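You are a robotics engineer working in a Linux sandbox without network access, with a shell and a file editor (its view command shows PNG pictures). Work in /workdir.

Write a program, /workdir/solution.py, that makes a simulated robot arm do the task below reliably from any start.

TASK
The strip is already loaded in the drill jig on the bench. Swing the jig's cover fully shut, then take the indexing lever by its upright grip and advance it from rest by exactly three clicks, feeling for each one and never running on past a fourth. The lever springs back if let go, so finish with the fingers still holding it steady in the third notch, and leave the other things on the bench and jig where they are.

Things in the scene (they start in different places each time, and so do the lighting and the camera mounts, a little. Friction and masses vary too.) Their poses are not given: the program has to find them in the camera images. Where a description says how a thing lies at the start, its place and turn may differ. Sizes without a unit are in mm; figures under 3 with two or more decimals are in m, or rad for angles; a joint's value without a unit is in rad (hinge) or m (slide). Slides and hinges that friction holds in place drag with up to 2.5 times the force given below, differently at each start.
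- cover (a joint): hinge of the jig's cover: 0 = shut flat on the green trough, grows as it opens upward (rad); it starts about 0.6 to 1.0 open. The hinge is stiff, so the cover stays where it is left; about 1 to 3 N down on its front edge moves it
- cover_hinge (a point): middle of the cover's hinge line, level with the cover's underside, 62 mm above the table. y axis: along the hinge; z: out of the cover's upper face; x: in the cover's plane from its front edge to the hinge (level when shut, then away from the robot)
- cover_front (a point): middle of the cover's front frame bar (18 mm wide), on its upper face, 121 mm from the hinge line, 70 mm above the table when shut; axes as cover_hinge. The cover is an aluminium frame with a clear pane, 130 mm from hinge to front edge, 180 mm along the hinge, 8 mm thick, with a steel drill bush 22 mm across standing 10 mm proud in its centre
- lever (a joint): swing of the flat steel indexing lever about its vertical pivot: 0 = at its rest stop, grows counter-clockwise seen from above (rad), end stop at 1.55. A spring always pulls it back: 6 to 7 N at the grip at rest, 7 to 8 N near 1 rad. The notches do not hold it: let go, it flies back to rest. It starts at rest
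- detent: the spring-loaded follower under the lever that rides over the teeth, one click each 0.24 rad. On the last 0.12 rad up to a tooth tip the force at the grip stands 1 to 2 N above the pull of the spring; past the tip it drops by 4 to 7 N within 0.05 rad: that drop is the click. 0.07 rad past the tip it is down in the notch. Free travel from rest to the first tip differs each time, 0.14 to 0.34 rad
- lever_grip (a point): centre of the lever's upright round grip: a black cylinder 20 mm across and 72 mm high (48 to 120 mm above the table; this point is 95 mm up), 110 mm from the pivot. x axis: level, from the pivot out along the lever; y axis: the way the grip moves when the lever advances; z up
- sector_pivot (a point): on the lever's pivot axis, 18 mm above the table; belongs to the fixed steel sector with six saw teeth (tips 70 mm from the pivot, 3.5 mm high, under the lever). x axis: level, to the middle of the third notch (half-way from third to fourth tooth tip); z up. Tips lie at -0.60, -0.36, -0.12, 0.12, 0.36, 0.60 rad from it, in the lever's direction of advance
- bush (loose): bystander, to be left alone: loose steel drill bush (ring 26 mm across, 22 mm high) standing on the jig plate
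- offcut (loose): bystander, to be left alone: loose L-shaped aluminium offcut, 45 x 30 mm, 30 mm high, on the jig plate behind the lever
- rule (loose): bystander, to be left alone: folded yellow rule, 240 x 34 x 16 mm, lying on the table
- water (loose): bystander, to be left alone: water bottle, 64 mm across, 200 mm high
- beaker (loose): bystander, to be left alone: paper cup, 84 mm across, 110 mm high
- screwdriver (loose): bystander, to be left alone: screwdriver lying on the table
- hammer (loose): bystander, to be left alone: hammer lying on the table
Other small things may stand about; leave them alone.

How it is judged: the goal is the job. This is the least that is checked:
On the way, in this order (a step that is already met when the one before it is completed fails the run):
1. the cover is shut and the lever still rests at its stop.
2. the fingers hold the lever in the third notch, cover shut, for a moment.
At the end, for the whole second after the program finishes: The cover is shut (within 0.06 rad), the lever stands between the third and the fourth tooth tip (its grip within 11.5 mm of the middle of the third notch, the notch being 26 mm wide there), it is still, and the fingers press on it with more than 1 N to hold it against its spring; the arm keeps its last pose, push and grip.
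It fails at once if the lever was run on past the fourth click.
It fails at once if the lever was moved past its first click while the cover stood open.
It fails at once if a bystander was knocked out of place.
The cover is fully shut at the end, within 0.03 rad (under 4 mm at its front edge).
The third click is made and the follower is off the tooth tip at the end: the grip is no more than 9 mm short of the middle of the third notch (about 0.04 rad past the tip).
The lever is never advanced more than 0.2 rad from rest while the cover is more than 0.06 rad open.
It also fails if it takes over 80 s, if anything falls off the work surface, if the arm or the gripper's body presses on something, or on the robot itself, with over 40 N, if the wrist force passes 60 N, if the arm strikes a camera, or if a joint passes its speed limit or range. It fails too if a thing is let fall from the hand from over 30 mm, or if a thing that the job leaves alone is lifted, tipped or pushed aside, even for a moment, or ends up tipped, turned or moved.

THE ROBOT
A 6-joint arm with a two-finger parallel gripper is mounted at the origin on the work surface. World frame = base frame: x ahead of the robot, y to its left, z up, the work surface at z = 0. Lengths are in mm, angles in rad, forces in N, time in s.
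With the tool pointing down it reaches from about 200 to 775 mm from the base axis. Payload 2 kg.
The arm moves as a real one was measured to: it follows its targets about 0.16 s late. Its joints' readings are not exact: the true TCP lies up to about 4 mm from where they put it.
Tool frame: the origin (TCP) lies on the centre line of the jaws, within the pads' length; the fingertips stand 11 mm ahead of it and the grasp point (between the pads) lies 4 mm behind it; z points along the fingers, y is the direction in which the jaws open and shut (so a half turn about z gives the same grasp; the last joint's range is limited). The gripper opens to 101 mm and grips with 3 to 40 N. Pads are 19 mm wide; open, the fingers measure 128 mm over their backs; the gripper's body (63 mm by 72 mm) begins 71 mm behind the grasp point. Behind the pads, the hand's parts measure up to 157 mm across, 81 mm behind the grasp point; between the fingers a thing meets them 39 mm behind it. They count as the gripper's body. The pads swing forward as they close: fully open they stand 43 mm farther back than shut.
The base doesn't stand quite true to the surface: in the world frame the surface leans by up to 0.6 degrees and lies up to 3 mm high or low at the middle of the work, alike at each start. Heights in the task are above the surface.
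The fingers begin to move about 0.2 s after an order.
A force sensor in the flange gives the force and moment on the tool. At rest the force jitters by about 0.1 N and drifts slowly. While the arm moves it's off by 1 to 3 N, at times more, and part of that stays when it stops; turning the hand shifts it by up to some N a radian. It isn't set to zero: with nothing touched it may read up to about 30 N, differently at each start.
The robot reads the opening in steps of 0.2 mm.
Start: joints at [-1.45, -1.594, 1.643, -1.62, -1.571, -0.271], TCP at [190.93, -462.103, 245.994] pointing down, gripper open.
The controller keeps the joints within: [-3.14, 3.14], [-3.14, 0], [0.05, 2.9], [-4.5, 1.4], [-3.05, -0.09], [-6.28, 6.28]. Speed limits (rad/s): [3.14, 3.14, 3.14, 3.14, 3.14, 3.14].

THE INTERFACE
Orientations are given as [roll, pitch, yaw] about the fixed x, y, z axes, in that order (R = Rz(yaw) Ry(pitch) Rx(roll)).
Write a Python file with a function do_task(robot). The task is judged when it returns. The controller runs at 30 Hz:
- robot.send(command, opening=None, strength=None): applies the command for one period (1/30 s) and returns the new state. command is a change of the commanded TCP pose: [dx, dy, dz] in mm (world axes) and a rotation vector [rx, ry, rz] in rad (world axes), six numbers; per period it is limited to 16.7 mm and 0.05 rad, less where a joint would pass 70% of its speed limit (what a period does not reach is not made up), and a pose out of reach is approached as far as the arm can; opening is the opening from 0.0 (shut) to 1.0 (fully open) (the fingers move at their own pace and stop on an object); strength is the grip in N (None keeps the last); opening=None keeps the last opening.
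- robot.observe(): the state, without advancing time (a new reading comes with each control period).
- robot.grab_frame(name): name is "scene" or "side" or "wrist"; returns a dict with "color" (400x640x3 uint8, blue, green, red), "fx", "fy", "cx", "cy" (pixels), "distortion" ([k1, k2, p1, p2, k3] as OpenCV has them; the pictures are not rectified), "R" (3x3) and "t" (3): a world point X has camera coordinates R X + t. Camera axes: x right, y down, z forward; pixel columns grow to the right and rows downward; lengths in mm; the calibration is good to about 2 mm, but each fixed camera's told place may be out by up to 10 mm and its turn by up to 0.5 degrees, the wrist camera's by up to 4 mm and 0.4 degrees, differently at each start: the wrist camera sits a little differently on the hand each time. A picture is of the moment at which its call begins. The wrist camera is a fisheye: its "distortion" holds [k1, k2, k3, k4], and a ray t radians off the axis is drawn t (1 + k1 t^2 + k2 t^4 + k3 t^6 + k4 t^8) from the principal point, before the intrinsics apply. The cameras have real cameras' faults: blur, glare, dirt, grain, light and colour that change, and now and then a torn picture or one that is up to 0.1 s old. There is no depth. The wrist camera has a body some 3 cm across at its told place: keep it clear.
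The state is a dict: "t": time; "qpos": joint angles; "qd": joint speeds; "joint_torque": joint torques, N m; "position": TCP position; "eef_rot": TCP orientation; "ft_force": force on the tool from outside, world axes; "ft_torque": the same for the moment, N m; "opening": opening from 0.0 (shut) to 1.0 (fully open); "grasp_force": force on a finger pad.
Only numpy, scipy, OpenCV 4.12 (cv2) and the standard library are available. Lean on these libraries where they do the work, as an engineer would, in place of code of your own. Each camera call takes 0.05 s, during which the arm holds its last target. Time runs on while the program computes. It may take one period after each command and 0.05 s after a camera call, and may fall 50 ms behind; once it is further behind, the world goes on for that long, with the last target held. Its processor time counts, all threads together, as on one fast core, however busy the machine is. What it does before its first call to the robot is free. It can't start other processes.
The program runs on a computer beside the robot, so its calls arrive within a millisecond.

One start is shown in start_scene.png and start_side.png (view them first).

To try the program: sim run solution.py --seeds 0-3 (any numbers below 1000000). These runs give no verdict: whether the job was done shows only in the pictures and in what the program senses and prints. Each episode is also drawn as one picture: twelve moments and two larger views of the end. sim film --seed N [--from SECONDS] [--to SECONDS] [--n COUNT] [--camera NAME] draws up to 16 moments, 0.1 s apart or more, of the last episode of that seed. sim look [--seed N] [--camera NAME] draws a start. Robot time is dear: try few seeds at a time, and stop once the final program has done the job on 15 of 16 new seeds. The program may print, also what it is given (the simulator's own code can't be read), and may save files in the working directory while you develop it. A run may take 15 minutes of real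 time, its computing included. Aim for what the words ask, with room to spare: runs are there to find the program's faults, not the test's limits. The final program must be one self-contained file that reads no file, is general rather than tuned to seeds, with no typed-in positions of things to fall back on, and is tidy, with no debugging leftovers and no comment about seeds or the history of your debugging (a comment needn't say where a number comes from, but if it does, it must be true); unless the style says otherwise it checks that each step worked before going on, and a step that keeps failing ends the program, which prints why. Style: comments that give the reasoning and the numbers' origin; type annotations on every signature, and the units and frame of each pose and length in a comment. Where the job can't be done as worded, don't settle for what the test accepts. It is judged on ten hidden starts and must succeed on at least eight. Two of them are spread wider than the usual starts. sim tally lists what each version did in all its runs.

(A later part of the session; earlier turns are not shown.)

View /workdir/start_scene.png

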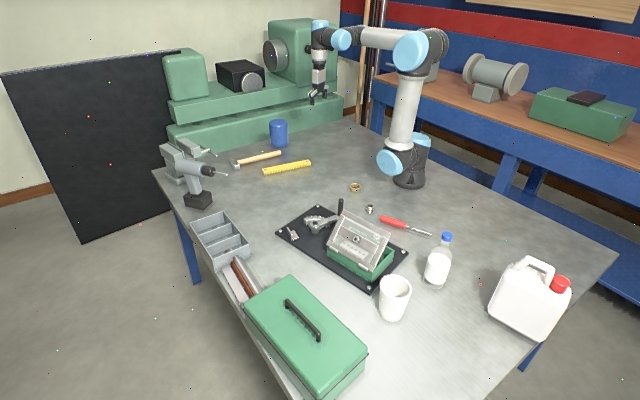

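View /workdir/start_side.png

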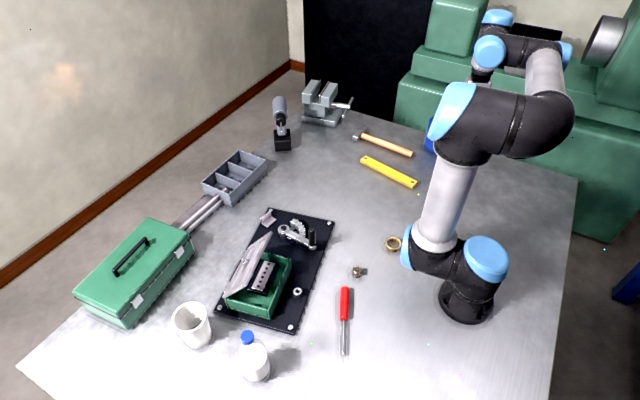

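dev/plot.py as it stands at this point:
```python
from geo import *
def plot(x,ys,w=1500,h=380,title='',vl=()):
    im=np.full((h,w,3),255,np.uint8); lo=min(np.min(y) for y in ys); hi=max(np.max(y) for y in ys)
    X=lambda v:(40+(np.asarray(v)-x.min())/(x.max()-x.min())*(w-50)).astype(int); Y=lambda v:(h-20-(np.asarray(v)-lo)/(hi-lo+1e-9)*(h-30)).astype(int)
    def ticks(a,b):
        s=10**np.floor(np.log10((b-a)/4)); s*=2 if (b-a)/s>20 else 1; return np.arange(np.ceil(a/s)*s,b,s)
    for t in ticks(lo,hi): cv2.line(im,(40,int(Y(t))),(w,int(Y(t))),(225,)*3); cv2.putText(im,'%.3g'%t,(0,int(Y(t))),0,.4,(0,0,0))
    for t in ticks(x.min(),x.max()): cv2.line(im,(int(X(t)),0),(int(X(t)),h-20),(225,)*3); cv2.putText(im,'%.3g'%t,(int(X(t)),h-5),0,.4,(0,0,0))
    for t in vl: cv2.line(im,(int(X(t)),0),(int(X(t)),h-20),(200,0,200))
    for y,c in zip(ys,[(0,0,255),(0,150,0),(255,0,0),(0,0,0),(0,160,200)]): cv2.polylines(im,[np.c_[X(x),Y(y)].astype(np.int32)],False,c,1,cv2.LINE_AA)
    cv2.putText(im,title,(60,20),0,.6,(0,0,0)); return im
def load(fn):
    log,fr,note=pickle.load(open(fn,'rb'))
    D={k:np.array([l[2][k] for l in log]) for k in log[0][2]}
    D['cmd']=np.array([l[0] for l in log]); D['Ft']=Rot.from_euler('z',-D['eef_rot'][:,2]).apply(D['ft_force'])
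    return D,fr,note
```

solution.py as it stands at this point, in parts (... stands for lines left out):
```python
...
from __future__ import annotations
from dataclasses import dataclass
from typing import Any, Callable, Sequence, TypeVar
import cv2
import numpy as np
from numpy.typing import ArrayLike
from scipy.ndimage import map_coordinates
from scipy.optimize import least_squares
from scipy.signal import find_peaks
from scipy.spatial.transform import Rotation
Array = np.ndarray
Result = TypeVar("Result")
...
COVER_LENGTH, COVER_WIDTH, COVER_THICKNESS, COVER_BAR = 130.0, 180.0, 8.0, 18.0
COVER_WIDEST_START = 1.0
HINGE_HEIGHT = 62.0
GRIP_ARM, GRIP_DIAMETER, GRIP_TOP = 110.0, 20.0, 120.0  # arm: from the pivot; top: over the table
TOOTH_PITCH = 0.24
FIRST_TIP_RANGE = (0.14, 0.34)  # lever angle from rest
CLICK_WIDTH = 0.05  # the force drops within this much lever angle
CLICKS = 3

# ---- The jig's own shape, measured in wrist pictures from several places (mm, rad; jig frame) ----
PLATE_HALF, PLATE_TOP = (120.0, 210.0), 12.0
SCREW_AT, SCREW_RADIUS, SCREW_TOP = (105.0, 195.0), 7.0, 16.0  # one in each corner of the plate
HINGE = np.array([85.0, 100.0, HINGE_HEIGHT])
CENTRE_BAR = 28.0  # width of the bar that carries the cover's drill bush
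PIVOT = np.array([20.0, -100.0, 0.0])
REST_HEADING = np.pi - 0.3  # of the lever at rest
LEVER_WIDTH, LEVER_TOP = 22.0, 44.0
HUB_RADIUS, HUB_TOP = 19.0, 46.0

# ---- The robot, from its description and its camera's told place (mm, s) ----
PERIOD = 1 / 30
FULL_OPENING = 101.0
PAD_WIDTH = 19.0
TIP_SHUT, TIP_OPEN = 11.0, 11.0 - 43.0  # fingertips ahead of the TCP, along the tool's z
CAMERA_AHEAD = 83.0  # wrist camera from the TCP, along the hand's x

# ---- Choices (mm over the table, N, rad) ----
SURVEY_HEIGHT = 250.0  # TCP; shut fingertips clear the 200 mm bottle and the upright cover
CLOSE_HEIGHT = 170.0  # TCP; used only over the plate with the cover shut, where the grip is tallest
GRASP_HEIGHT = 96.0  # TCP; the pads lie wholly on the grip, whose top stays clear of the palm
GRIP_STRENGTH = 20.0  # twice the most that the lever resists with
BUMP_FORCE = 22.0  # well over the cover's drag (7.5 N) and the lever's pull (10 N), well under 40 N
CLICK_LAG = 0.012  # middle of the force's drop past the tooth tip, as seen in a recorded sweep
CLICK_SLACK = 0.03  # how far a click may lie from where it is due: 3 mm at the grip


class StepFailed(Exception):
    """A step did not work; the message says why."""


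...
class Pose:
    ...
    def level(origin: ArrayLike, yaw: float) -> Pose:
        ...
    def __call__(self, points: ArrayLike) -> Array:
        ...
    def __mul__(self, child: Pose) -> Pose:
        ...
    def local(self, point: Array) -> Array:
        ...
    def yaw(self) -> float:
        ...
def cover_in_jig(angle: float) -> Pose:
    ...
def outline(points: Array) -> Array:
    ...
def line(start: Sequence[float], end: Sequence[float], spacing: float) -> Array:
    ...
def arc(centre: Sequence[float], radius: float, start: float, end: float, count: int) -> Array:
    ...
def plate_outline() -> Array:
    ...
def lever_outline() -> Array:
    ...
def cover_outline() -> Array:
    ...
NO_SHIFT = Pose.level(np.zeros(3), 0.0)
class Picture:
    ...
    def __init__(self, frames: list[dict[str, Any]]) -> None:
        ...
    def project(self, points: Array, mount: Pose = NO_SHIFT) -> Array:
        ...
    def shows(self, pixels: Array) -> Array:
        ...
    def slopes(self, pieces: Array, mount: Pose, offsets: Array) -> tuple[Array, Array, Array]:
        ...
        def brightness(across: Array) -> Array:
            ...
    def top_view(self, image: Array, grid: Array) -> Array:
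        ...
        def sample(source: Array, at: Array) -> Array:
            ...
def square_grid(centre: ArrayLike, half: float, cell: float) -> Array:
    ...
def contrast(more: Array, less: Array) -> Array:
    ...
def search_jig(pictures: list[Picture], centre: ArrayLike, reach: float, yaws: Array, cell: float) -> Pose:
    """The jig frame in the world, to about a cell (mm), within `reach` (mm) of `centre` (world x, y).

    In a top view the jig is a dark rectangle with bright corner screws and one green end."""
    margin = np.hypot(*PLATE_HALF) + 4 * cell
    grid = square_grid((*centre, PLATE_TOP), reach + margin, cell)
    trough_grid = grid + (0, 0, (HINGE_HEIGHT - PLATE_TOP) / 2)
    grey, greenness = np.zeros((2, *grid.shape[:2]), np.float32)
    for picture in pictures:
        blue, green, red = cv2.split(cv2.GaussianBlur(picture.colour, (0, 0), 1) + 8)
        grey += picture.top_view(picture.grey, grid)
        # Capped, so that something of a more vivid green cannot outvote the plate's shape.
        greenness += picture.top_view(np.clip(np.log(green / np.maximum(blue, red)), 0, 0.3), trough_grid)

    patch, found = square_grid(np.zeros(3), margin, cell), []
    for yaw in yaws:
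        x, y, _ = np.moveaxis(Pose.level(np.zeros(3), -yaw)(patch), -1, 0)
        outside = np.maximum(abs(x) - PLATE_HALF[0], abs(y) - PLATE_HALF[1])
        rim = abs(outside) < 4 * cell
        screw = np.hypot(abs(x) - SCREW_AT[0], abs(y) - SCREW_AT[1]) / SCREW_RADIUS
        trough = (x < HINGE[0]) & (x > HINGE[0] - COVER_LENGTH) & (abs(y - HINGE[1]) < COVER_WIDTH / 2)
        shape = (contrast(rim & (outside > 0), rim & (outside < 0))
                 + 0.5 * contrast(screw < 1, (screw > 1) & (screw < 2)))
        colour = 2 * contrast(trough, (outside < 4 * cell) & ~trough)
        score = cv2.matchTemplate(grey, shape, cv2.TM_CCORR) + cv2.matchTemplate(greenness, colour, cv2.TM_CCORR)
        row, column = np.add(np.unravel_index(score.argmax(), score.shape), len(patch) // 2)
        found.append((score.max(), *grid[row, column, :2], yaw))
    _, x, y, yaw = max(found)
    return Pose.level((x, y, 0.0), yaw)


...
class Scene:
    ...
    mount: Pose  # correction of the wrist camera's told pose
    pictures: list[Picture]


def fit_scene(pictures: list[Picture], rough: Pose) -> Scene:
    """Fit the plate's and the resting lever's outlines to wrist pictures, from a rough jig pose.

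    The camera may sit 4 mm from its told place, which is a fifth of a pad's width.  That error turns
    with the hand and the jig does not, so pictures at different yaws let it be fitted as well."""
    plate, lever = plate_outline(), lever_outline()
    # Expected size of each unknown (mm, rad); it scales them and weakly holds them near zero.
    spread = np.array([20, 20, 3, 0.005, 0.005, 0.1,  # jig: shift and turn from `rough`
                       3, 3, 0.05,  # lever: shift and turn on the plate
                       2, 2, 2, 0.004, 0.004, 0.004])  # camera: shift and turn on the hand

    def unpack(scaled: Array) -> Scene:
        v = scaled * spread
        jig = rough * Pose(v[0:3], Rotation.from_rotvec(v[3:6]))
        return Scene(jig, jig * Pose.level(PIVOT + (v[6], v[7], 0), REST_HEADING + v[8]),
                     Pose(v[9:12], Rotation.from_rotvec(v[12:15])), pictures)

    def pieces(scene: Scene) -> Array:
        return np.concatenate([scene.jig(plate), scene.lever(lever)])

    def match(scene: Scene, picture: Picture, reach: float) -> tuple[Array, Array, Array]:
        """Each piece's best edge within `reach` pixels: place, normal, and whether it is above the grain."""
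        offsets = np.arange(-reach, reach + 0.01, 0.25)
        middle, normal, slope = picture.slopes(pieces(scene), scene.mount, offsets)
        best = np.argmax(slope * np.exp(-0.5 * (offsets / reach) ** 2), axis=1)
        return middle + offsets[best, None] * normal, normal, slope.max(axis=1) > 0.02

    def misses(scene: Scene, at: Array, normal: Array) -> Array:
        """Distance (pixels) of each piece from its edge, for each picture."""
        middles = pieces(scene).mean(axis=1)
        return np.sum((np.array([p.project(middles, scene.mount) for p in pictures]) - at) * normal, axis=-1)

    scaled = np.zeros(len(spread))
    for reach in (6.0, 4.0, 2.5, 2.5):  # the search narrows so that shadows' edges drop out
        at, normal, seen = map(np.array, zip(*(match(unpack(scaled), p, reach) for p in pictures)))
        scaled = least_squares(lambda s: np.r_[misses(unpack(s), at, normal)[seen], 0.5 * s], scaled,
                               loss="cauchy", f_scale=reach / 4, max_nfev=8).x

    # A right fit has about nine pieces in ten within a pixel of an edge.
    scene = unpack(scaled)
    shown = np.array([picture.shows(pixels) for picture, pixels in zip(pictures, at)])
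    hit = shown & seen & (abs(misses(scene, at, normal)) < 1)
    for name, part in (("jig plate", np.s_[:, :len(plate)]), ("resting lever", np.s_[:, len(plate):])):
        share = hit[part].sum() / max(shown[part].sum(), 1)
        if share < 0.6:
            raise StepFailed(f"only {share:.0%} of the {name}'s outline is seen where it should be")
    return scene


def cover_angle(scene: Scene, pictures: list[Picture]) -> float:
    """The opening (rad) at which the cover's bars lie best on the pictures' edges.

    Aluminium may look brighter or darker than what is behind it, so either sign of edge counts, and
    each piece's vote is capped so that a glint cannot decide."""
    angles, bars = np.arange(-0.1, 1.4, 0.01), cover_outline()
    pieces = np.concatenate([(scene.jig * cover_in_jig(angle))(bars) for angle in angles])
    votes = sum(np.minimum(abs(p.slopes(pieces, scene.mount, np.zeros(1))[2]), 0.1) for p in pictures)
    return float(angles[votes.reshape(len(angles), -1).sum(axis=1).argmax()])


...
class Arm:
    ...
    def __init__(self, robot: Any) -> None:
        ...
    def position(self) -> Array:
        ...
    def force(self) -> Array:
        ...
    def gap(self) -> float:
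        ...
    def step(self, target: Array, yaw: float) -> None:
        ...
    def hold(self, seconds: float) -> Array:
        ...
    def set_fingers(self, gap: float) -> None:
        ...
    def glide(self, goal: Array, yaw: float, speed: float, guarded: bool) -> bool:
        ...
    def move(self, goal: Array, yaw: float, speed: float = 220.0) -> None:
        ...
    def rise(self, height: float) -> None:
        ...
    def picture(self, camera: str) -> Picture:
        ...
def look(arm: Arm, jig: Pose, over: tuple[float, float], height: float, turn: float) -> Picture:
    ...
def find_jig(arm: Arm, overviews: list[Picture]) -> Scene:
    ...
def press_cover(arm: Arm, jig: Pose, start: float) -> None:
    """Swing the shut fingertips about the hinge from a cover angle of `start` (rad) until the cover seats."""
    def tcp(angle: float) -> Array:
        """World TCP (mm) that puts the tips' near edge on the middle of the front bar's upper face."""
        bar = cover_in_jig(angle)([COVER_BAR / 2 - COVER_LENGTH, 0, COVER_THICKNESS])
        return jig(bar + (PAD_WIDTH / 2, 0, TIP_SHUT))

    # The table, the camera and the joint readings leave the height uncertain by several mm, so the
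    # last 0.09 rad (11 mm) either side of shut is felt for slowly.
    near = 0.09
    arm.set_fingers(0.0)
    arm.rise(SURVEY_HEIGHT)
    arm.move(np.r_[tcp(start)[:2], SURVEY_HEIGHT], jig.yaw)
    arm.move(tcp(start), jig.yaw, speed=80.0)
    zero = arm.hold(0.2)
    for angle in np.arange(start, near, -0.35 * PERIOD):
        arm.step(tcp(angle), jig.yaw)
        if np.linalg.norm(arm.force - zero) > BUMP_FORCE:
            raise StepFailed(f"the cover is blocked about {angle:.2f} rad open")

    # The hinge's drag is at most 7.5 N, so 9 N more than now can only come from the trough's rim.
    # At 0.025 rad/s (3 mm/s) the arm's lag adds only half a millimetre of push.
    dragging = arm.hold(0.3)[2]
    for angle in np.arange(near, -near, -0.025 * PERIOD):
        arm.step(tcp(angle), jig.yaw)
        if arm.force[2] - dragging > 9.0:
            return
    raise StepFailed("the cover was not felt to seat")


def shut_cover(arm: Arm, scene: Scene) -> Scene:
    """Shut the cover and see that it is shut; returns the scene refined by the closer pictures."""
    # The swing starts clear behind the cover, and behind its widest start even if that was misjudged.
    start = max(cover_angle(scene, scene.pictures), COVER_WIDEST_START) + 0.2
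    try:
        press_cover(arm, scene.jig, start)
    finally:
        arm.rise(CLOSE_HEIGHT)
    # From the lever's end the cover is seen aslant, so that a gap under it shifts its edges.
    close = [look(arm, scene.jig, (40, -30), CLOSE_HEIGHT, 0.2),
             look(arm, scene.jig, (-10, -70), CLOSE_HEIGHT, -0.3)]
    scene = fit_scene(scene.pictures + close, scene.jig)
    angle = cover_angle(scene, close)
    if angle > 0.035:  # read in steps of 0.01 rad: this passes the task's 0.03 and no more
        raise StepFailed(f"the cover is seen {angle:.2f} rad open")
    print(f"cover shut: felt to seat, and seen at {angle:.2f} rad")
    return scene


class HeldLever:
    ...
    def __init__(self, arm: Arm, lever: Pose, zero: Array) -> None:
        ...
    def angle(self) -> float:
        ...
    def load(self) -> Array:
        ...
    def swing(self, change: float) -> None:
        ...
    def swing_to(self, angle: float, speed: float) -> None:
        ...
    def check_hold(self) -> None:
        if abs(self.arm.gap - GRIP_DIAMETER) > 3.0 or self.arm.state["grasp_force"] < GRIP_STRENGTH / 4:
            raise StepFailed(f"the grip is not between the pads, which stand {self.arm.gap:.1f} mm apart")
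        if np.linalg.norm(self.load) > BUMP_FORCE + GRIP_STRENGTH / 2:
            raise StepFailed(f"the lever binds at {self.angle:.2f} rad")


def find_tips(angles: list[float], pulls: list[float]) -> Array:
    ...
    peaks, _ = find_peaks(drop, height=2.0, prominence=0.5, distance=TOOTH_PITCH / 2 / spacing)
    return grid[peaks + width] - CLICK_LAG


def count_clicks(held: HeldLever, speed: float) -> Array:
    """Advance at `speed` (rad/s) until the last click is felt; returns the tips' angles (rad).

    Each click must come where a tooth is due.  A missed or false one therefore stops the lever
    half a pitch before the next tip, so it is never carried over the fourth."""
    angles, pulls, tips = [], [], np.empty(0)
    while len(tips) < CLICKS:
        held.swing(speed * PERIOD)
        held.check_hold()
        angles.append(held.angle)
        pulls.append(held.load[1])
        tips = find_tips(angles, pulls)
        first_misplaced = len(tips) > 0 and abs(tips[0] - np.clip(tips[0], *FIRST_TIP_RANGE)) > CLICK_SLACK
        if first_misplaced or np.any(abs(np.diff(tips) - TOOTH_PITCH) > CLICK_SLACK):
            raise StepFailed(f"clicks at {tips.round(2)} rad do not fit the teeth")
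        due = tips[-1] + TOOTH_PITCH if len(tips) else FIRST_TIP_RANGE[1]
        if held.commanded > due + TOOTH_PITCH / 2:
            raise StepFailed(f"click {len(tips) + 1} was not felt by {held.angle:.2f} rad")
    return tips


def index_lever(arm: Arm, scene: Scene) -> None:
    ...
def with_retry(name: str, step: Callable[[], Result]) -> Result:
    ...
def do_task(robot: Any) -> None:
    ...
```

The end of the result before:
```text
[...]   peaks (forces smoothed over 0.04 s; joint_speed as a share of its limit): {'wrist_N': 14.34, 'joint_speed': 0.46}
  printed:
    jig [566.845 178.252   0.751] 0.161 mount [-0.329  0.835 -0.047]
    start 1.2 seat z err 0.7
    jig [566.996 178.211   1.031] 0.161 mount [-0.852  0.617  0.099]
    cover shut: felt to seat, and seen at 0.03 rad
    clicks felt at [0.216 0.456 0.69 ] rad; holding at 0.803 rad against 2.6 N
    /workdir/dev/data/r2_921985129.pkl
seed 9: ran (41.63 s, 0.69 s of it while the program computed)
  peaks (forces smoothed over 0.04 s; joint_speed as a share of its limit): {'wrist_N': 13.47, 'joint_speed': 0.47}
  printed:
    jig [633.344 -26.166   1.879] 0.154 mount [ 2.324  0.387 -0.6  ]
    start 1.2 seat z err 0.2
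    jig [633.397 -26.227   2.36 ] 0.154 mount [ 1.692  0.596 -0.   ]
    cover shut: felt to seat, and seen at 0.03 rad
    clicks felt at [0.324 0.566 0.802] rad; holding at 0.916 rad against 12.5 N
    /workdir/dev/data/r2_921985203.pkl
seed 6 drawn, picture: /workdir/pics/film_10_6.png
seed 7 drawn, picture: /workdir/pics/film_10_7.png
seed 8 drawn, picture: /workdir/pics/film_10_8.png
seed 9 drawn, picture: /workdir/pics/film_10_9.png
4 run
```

```bash
cd /workdir/dev; cat > chk.py <<'E'
import sys; sys.path.insert(0,'..')
from plot import *
import solution as S
def pics(fr):
    P=[S.Picture([f[1] for f in fr[i:i+3]]) for i in range(0,len(fr),3)]
    for p in P[2:]: p.last_row=228
    return P
def poses(note): return {k:S.Pose(v[0],Rot.from_rotvec(v[1])) for k,v in note.items()}
def polar(p,N,a0,z=21):
    a,r=np.meshgrid(np.arange(-0.95,0.95,0.003),np.arange(30,95,0.33))
    X=N['lever'](np.dstack([r*np.cos(a+a0),r*np.sin(a+a0),np.full_like(r,z)]))
    m=p.project(X,N['mount']).astype(np.float32); im=cv2.remap(p.colour,m,None,cv2.INTER_CUBIC)
    im=np.clip(im*230/np.percentile(im,98),0,255).astype(np.uint8)
    for t in np.arange(-.6,.61,.24): x=int((t+.95)/.003); cv2.line(im,(x,150),(x,200),(0,0,255)); cv2.line(im,(x,0),(x,25),(0,0,255))
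    return im
if __name__=='__main__':
  rows=[]
  for fn in sys.argv[1:]:
    D,fr,note=load(fn); N=poses(note); P=pics(fr)
    loc=np.array([N['lever'].local(p) for p in D['position']]); ang=np.arctan2(loc[:,1],loc[:,0])
    i0=np.where((D['grasp_force']<1))[0][-1]-3; F=D['Ft'][i0:]-D['Ft'][i0-10:i0].mean(0)
    a=polar(P[-1],N,ang[-1])
    rows.append(np.hstack([plot(ang[i0:],F.T,w=900,h=a.shape[0],title=fn[-13:]),a]))
  cv2.imwrite('o.png',np.vstack(rows))
E
F="data/r2_921985058.pkl data/r2_921985319.pkl data/r2_921985129.pkl data/r2_921985203.pkl"; python3 chk.py $F
cat > t8.py <<'E'
from chk import *
rows=[]
for fn in sys.argv[1:]:
    D,fr,note=load(fn); N=poses(note); P=pics(fr)
    angles=np.arange(-.1,.2,.005); bars=S.cover_outline(); pc=np.concatenate([(N['jig']*S.cover_in_jig(a))(bars) for a in angles])
    v=[np.minimum(abs(p.slopes(pc,N['mount'],np.zeros(1))[2]),.1).reshape(len(angles),-1).mean(1) for p in P[5:7]]
    ims=[]
    for p in P[5:7]:
        u=p.project((N['jig']*S.cover_in_jig(0))(bars).mean(1),N['mount']); c=(u.mean(0)-(80,55)).astype(int).clip(0)
        im=cv2.resize(p.colour[c[1]:c[1]+115,c[0]:c[0]+160].astype(np.uint8),None,fx=3.5,fy=3.5,interpolation=cv2.INTER_CUBIC)
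        for q in u: cv2.circle(im,tuple(np.round((q-c+.5)*3.5-.5).astype(int)),1,(0,0,255),-1)
        ims.append(im)
    rows.append(np.hstack(ims+[plot(angles,v,w=450,h=im.shape[0])]))
cv2.imwrite('f0.png',np.vstack(rows))
E
python3 t8.py $F
```

View /workdir/dev/o.png

View /workdir/dev/f0.png

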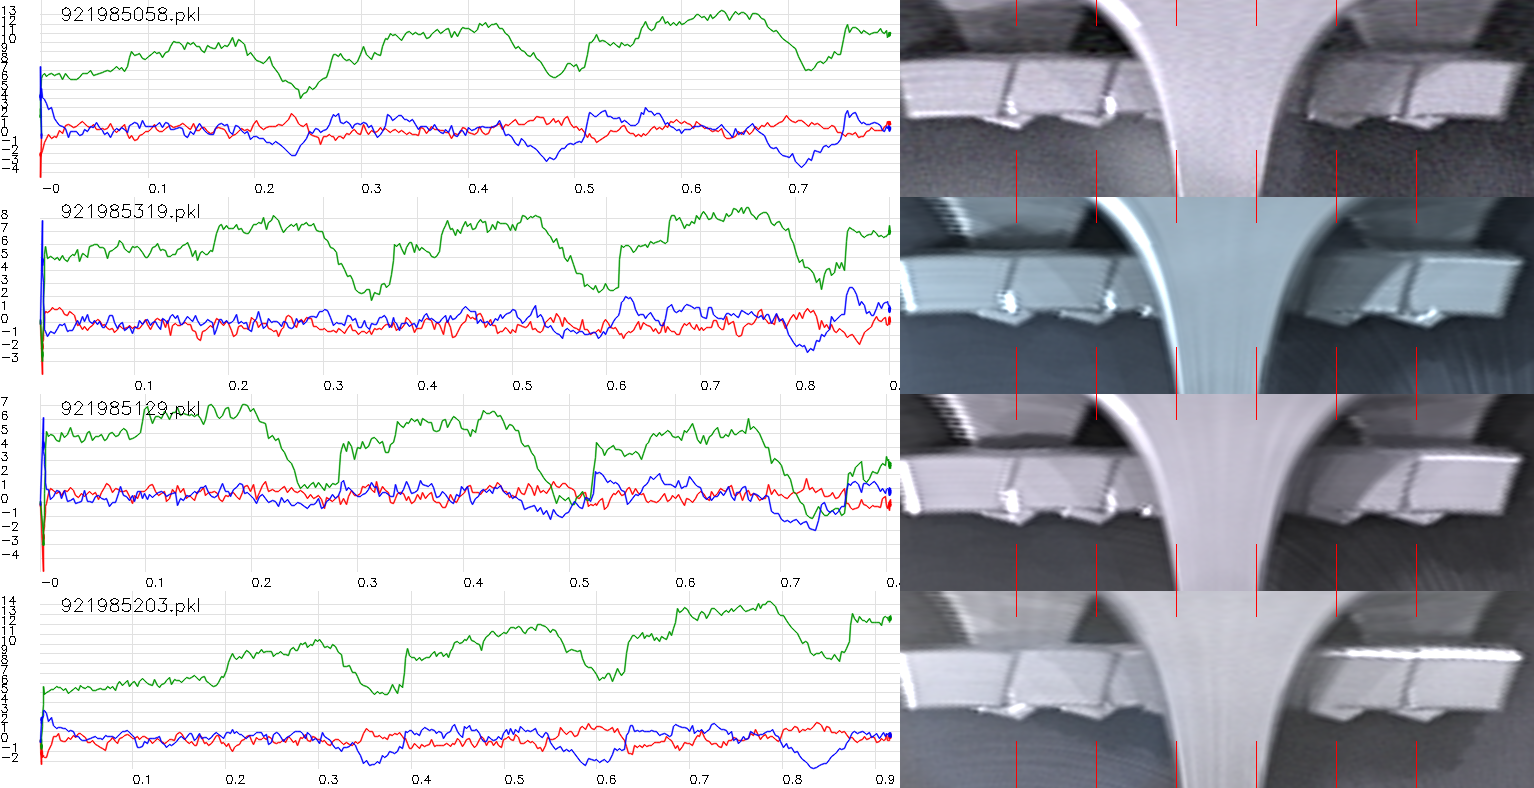

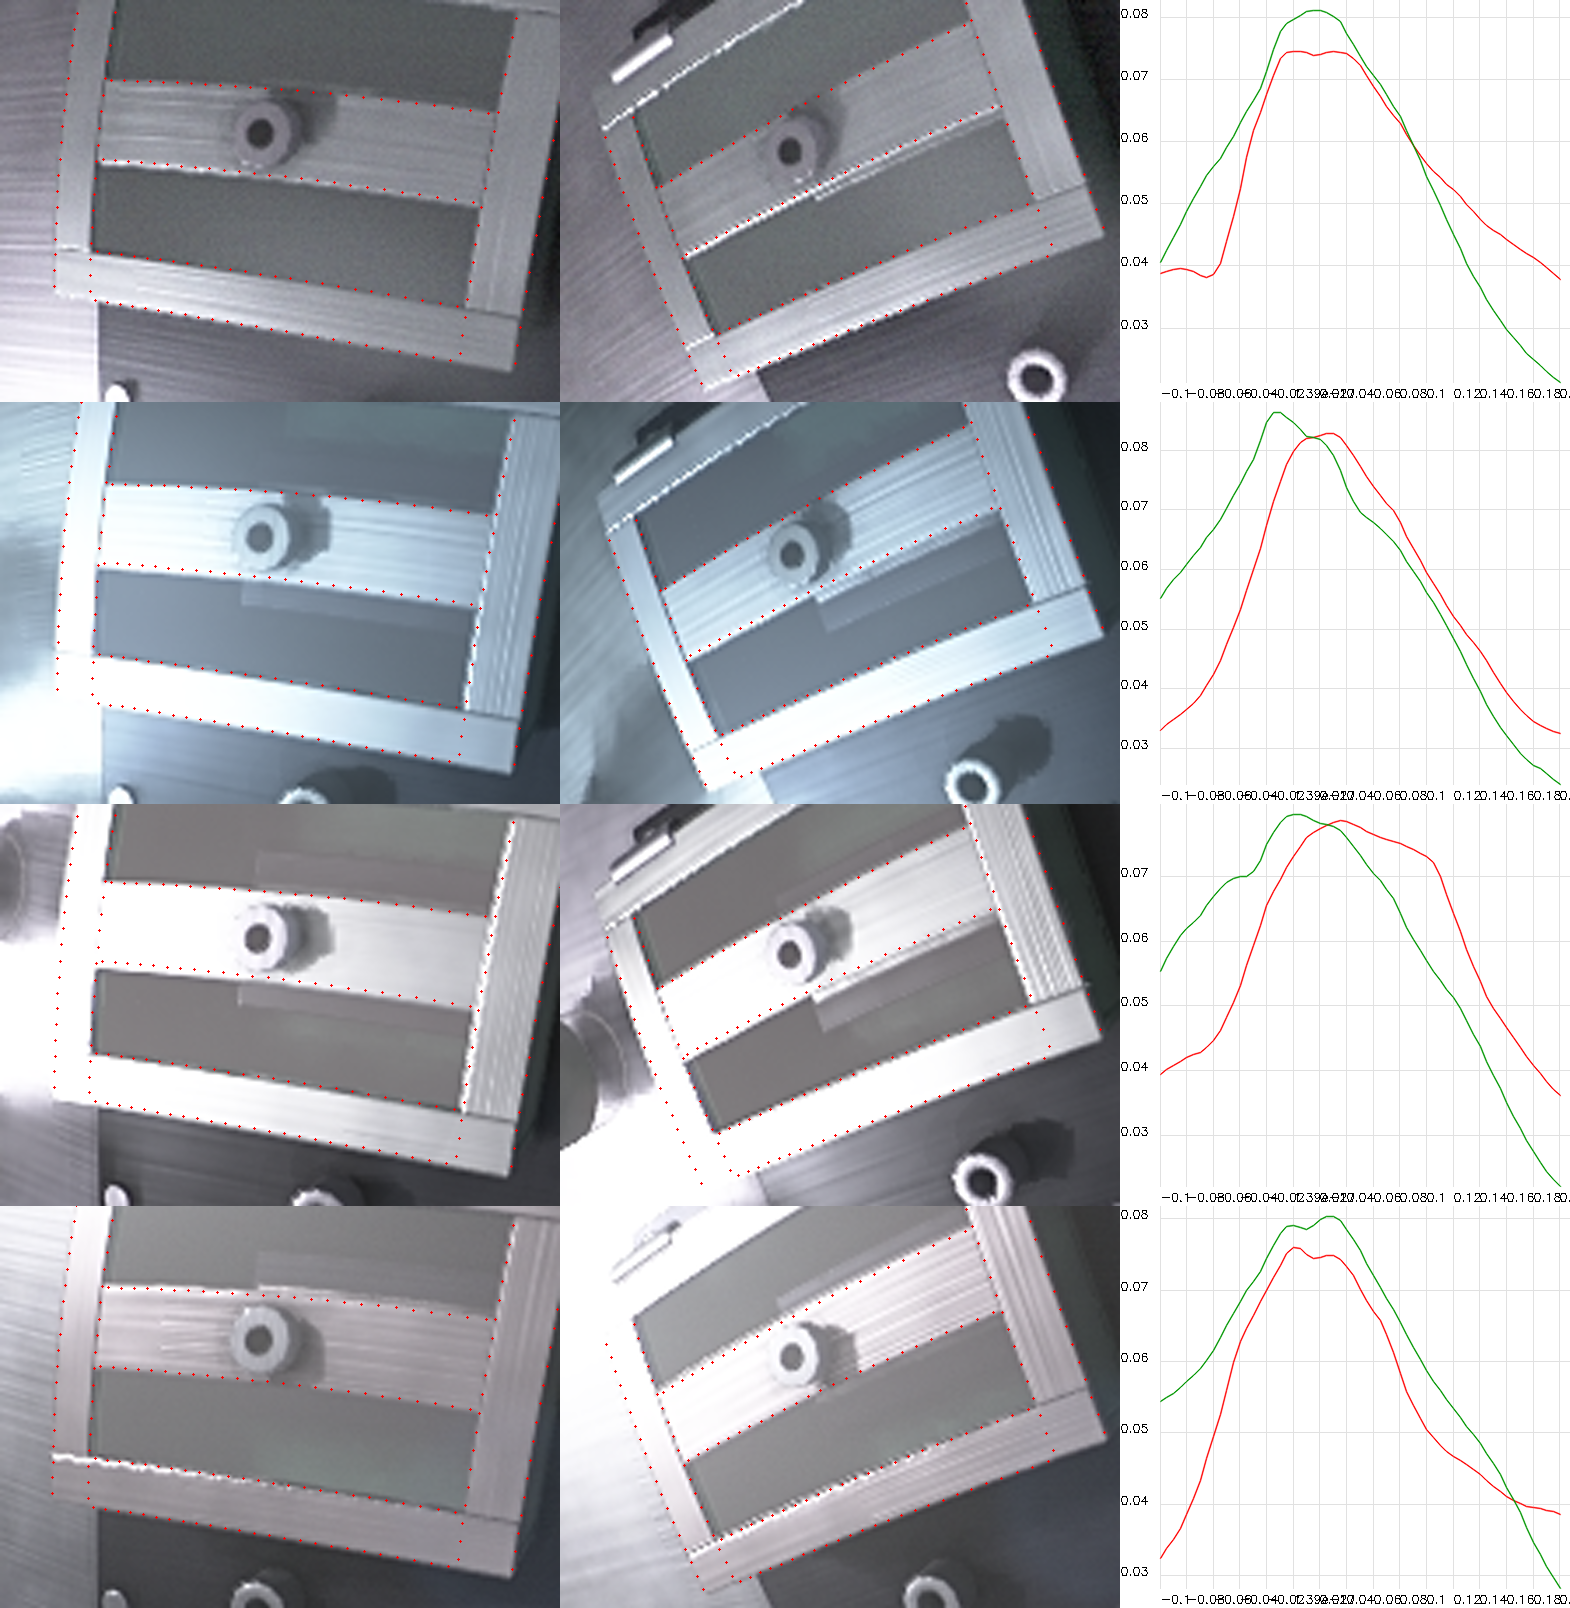

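```bash
cd /workdir/dev; cat > t9.py <<'E'
from chk import *
import glob
from scipy.signal import find_peaks
for fn in sorted(glob.glob('data/r2_*')):
    D,fr,note=load(fn); N=poses(note); P=pics(fr); out=[]
    angles=np.arange(-.1,1.4,.005)
    for cb in (28,30):
      S.CENTRE_BAR=cb; bars=S.cover_outline(); pc=np.concatenate([(N['jig']*S.cover_in_jig(a))(bars) for a in angles])
      for Q in (P[5:7],P[2:5]):
        sl=[abs(p.slopes(pc,N['mount'],np.zeros(1))[2]).reshape(len(angles),-1) for p in Q]
        out.append([round(angles[sum(f(s).mean(1) for s in sl).argmax()],3).item() for f in (lambda s:np.minimum(s,.1),np.sqrt,lambda s:np.minimum(s,.3),lambda s:s)])
    print(out)
    loc=np.array([N['lever'].local(p) for p in D['position']]); ang=np.arctan2(loc[:,1],loc[:,0])
    i0=np.where((D['grasp_force']<1))[0][-1]+20; a=ang[i0:]; f=D['Ft'][i0:,1]
    g=np.arange(0,a.max(),.002); d=np.convolve(np.interp(g,np.maximum.accumulate(a),f),np.repeat([-1,1],25)/25,'valid'); pk,_=find_peaks(d,height=.3,distance=25)
    n=0; delay=[]
    for i in range(5,len(a)):
        t=S.find_tips(list(a[:i]),list(f[:i]))
        if len(t)>n: n=len(t); delay.append(a[i]-t[-1])
    print('   drops',np.sort(d[pk])[::-1][:5],'delay',np.array(delay))
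E
python3 t9.py
```

```text
[[0.01, 0.02, 0.02, 0.02], [0.87, 0.87, 0.87, 0.87], [-0.005, 0.01, 0.01, 0.01], [0.87, 0.87, 0.87, 0.875]]
   drops [4.069 3.644 3.515] delay [0.074 0.086 0.076]
[[0.03, 0.03, 0.03, 0.03], [0.63, 0.635, 0.635, 0.635], [0.03, 0.03, 0.025, 0.03], [0.63, 0.64, 0.64, 0.64]]
   drops [4.56  4.474 4.148] delay [0.076 0.072 0.078]
[[0.025, 0.0, 0.005, 0.005], [0.615, 0.61, 0.61, 0.61], [-0.005, 0.0, 0.005, 0.005], [0.605, 0.605, 0.605, 0.605]]
   drops [4.009 3.846 3.501] delay [0.074 0.075 0.076]
[[0.005, 0.015, 0.015, 0.015], [0.91, 0.91, 0.91, 0.915], [0.02, 0.015, 0.015, 0.015], [0.91, 0.915, 0.915, 0.915]]
   drops [4.004 3.93  3.777] delay [0.076 0.079 0.074]
```

```bash
cd /workdir; python3 - <<'E'
s=open('solution.py').read()
def rep(a,b):
    global s
    assert s.count(a)==1,a
    s=s.replace(a,b)
rep("CENTRE_BAR = 28.0","CENTRE_BAR = 30.0")
rep('''either sign of edge counts, and
    each piece's vote is capped so that a glint cannot decide."""''','''either sign of edge counts;
    the square root keeps a glint from deciding."""''')
rep("np.minimum(abs(p.slopes(pieces, scene.mount, np.zeros(1))[2]), 0.1)","np.sqrt(abs(p.slopes(pieces, scene.mount, np.zeros(1))[2]))")
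rep('''    if angle > 0.035:  # read in steps of 0.01 rad: this passes the task's 0.03 and no more
''','''    # Glare on the aluminium shifts this reading by up to 0.03 rad.  It shows that the cover came
    # down with the fingers; the stop that they felt shows that it came all the way.
    if angle > 0.06:
''')
rep('''    arm.rise(SURVEY_HEIGHT)
    arm.move(np.r_[tcp(start)[:2], SURVEY_HEIGHT], jig.yaw)
''','''    above = tcp(start) + (0, 0, 25.0)  # the tips pass over even an upright cover; higher would cost reach
    arm.rise(above[2])
    arm.move(above, jig.yaw)
''')
rep("shut fingertips clear the 200 mm bottle and the upright cover","the fingertips clear the 200 mm bottle")
rep('''    Each click must come where a tooth is due.  A missed or false one therefore stops the lever
    half a pitch before the next tip, so it is never carried over the fourth."""
''','''    Each click must come where a tooth is due.  A missed or false one therefore stops the lever
    before the tip after it, so that it is never carried over the fourth."""
    # A click is recognised 0.09 rad of commanded travel past its tip; this leaves it 0.06 to spare
    # and is still 0.09 short of the next tip.
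    patience = 0.15
''')
rep('''        first_misplaced = len(tips) > 0 and abs(tips[0] - np.clip(tips[0], *FIRST_TIP_RANGE)) > CLICK_SLACK
        if first_misplaced or np.any(abs(np.diff(tips) - TOOTH_PITCH) > CLICK_SLACK):
''','''        first_misplaced = len(tips) > 0 and abs(tips[0] - np.clip(tips[0], *FIRST_TIP_RANGE)) > CLICK_SLACK
        if first_misplaced or np.any(abs(np.diff(tips) - TOOTH_PITCH) > 2 * CLICK_SLACK):
''')
rep("due + TOOTH_PITCH / 2:","due + patience:")
rep("# how far a click may lie from where it is due: 3 mm at the grip","# error allowed in one click's angle, 3 mm at the grip; too little to take a second for a first")
rep('''        if np.linalg.norm(self.load) > BUMP_FORCE + GRIP_STRENGTH / 2:
''','''        if np.linalg.norm(self.load) > BIND_FORCE:
''')
rep('''BUMP_FORCE = 22.0  # well over the cover's drag (7.5 N) and the lever's pull (10 N), well under 40 N
''','''BUMP_FORCE = 22.0  # well over the cover's drag (7.5 N) plus the sensor's drift, well under the 40 N limit
BIND_FORCE = 30.0  # the same for the lever's pull (10 N), while the turning hand shifts the sensor more
''')
rep('''    # The camera''' if False else "which is a fifth of a pad's width","which is a fifth of a pad's width")
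open('solution.py','w').write(s)
E
cd dev; cat > stress.py <<'E'
from chk import *
import glob,re,types
src=open('../solution.py').read().replace("if share < 0.6:","SH.append(round(float(share),2))\n        if False:").replace("    _, x, y, yaw = max(found)","    FO[:]=found\n    _, x, y, yaw = max(found)")
M=types.ModuleType('m'); sys.modules['m']=M; M.SH=[]; M.FO=[]; exec(src,M.__dict__)
rng=np.random.default_rng(0)
def deg(f,mode):
    g=dict(f); im=f['color'].astype(np.float32)
    if mode=='dark': im=im*.35+rng.normal(0,6,im.shape)
    if mode=='glare': im=im*1.8+50
    if mode=='blur': im=cv2.GaussianBlur(im,(0,0),1.8)+rng.normal(0,5,im.shape)
    if mode=='cast': im=im*[.75,1.15,.8]
    if mode=='warm': im=im*[.7,.9,1.3]
    g['color']=im.clip(0,255).astype(np.uint8); return g
for fn in sys.argv[1:]:
    D,fr,note=load(fn); N=poses(note); J=N['jig']; print(fn)
    for mode in ('none','dark','glare','blur','cast','warm'):
        P=[M.Picture([deg(f[1],mode) for f in fr[i:i+3]]) for i in range(0,21,3)]
        for p in P[2:]: p.last_row=228
        r=M.search_jig(P[:2],(520,0),350,np.arange(-1.2,1.21,.05),6.); e1=np.linalg.norm((r.origin-J.origin)[:2]),r.yaw-J.yaw
        fo=np.array(M.FO); far=(np.hypot(fo[:,1]-J.origin[0],fo[:,2]-J.origin[1])>60)|(abs(fo[:,3]-J.yaw)>.2); mg=fo[far,0].max()/fo[:,0].max()
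        r=M.search_jig([P[3]],r.origin[:2],50,r.yaw+np.arange(-.15,.151,.0125),2.); e2=np.linalg.norm((r.origin-J.origin)[:2])
        M.SH.clear(); sc=M.fit_scene(P[2:5],r); sc=M.fit_scene(P[2:7],sc.jig)
        print('  %-5s coarse %.0f %.2f rival %.2f fine %.1f'%(mode,*e1,mg,e2),'grip err',(sc.lever([110,0,96])-N['lever']([110,0,96])).round(1),M.SH,'cover %.2f %.2f'%(M.cover_angle(sc,P[2:5]),M.cover_angle(sc,P[5:7])))
    P=pics(fr)
    for off in ((6,0,0),(0,10,0),(15,10,0),(0,0,.08),(40,30,.1)):
        M.SH.clear(); sc=M.fit_scene([M.Picture([f[1] for f in fr[i:i+3]]) for i in (6,9,12)],M.Pose.level(J.origin+[*off[:2],0],J.yaw+off[2])); print('  off',off,M.SH,(sc.lever([110,0,96])-N['lever']([110,0,96])).round(1))
E
python3 stress.py data/r2_*
```

```text
data/r2_921985058.pkl
  none  coarse 6 0.02 rival 0.70 fine 4.1 grip err [-0.   0.  -0.1] [0.96, 1.0, 0.94, 0.99] cover 0.87 0.01
  dark  coarse 6 0.02 rival 0.83 fine 4.1 grip err [-0.1 -0.1  0. ] [0.95, 1.0, 0.93, 0.98] cover 0.88 0.01
  glare coarse 6 0.02 rival 0.71 fine 4.1 grip err [0.5 0.1 0.4] [0.88, 1.0, 0.84, 1.0] cover 0.86 1.33
  blur  coarse 24 -0.13 rival 0.88 fine 1.3 grip err [0.3 0.2 0.8] [0.96, 1.0, 0.94, 1.0] cover 0.88 -0.01
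  cast  coarse 6 0.02 rival 0.69 fine 4.1 grip err [-0.1  0.  -0.1] [0.96, 1.0, 0.95, 0.99] cover 0.87 0.01
  warm  coarse 6 0.02 rival 0.68 fine 4.1 grip err [-0.   0.  -0.1] [0.96, 1.0, 0.94, 0.99] cover 0.87 0.01
  off (6, 0, 0) [0.96, 1.0] [-0.2 -0.1  0.2]
  off (0, 10, 0) [0.96, 1.0] [-0.2 -0.1  0.2]
  off (15, 10, 0) [0.7, 0.08] [17.8  9.8  3. ]
  off (0, 0, 0.08) [0.96, 1.0] [-0.2 -0.1  0.2]
  off (40, 30, 0.1) [0.19, 0.3] [ 49.1  15.9 -11.6]
data/r2_921985129.pkl
  none  coarse 8 -0.01 rival 0.68 fine 3.0 grip err [-0.  0. -0.] [0.98, 1.0, 0.98, 1.0] cover 0.64 0.03
  dark  coarse 8 -0.01 rival 0.69 fine 3.0 grip err [-0.1  0.1 -0. ] [0.98, 1.0, 0.97, 1.0] cover 0.64 0.03
  glare coarse 8 -0.01 rival 0.74 fine 3.0 grip err [ 0.1 -0.1 -0.2] [0.98, 1.0, 0.97, 1.0] cover 0.64 0.04
  blur  coarse 11 -0.01 rival 0.73 fine 3.0 grip err [0.8 0.4 0.6] [0.98, 1.0, 0.97, 0.98] cover 0.63 0.02
  cast  coarse 8 -0.01 rival 0.64 fine 3.0 grip err [-0.   0.  -0.1] [0.98, 1.0, 0.98, 1.0] cover 0.64 0.03
  warm  coarse 8 -0.01 rival 0.65 fine 3.0 grip err [-0.  0. -0.] [0.98, 1.0, 0.98, 1.0] cover 0.64 0.03
  off (6, 0, 0) [0.99, 1.0] [-0.2  0.2  0. ]
  off (0, 10, 0) [0.99, 1.0] [-0.1  0.2  0. ]
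  off (15, 10, 0) [0.34, 0.66] [26.2 -4.1 -0.5]
  off (0, 0, 0.08) [0.99, 1.0] [-0.1  0.2  0. ]
  off (40, 30, 0.1) [0.18, 0.25] [ 46.4  17.9 -19. ]
data/r2_921985203.pkl
  none  coarse 14 -0.00 rival 0.67 fine 1.9 grip err [ 0. -0. -0.] [0.95, 1.0, 0.94, 1.0] cover 0.61 -0.00
  dark  coarse 15 -0.00 rival 0.68 fine 1.9 grip err [ 0.1 -0.   0. ] [0.95, 1.0, 0.94, 1.0] cover 0.61 -0.00
  glare coarse 14 -0.00 rival 0.67 fine 3.8 grip err [ 0.1 -0.3 -0.1] [0.95, 1.0, 0.93, 1.0] cover -0.06 0.01
  blur  coarse 21 -0.00 rival 0.72 fine 1.9 grip err [0.3 1.  1.9] [0.93, 1.0, 0.91, 1.0] cover 0.59 -0.00
  cast  coarse 15 -0.00 rival 0.63 fine 1.9 grip err [-0. -0. -0.] [0.95, 1.0, 0.94, 1.0] cover 0.61 -0.00
  warm  coarse 15 -0.00 rival 0.65 fine 1.9 grip err [-0. -0. -0.] [0.95, 1.0, 0.94, 1.0] cover 0.61 -0.00
  off (6, 0, 0) [0.95, 1.0] [-0.2  0.1  0.2]
  off (0, 10, 0) [0.95, 1.0] [-0.2  0.1  0.2]
  off (15, 10, 0) [0.95, 0.31] [-2.  18.6  0.1]
  off (0, 0, 0.08) [0.95, 1.0] [-0.3  0.   0.2]
  off (40, 30, 0.1) [0.21, 0.32] [45.  25.  -1.9]
data/r2_921985319.pkl
  none  coarse 6 0.01 rival 0.64 fine 1.9 grip err [ 0.  0. -0.] [0.95, 1.0, 0.95, 1.0] cover 0.91 0.02
  dark  coarse 6 0.01 rival 0.64 fine 1.9 grip err [-0.1  0.1 -0. ] [0.93, 1.0, 0.92, 1.0] cover 0.91 0.02
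  glare coarse 9 0.01 rival 0.64 fine 1.5 grip err [0.4 0.1 0.5] [0.83, 1.0, 0.82, 1.0] cover 0.90 1.32
  blur  coarse 6 0.01 rival 0.71 fine 1.9 grip err [0.6 0.3 1.1] [0.92, 1.0, 0.91, 1.0] cover 0.90 0.02
  cast  coarse 6 0.01 rival 0.57 fine 1.9 grip err [-0.  0. -0.] [0.95, 1.0, 0.95, 1.0] cover 0.91 0.02
  warm  coarse 6 0.01 rival 0.58 fine 1.9 grip err [-0. -0. -0.] [0.96, 1.0, 0.95, 1.0] cover 0.91 0.02
  off (6, 0, 0) [0.96, 1.0] [-0.1  0.1  0.1]
  off (0, 10, 0) [0.96, 1.0] [-0.1  0.1  0.1]
  off (15, 10, 0) [0.95, 0.26] [ 7.3 17.7  0.1]
  off (0, 0, 0.08) [0.96, 1.0] [-0.1  0.1  0.1]
  off (40, 30, 0.1) [0.14, 0.33] [38.  19.6  4.1]
```

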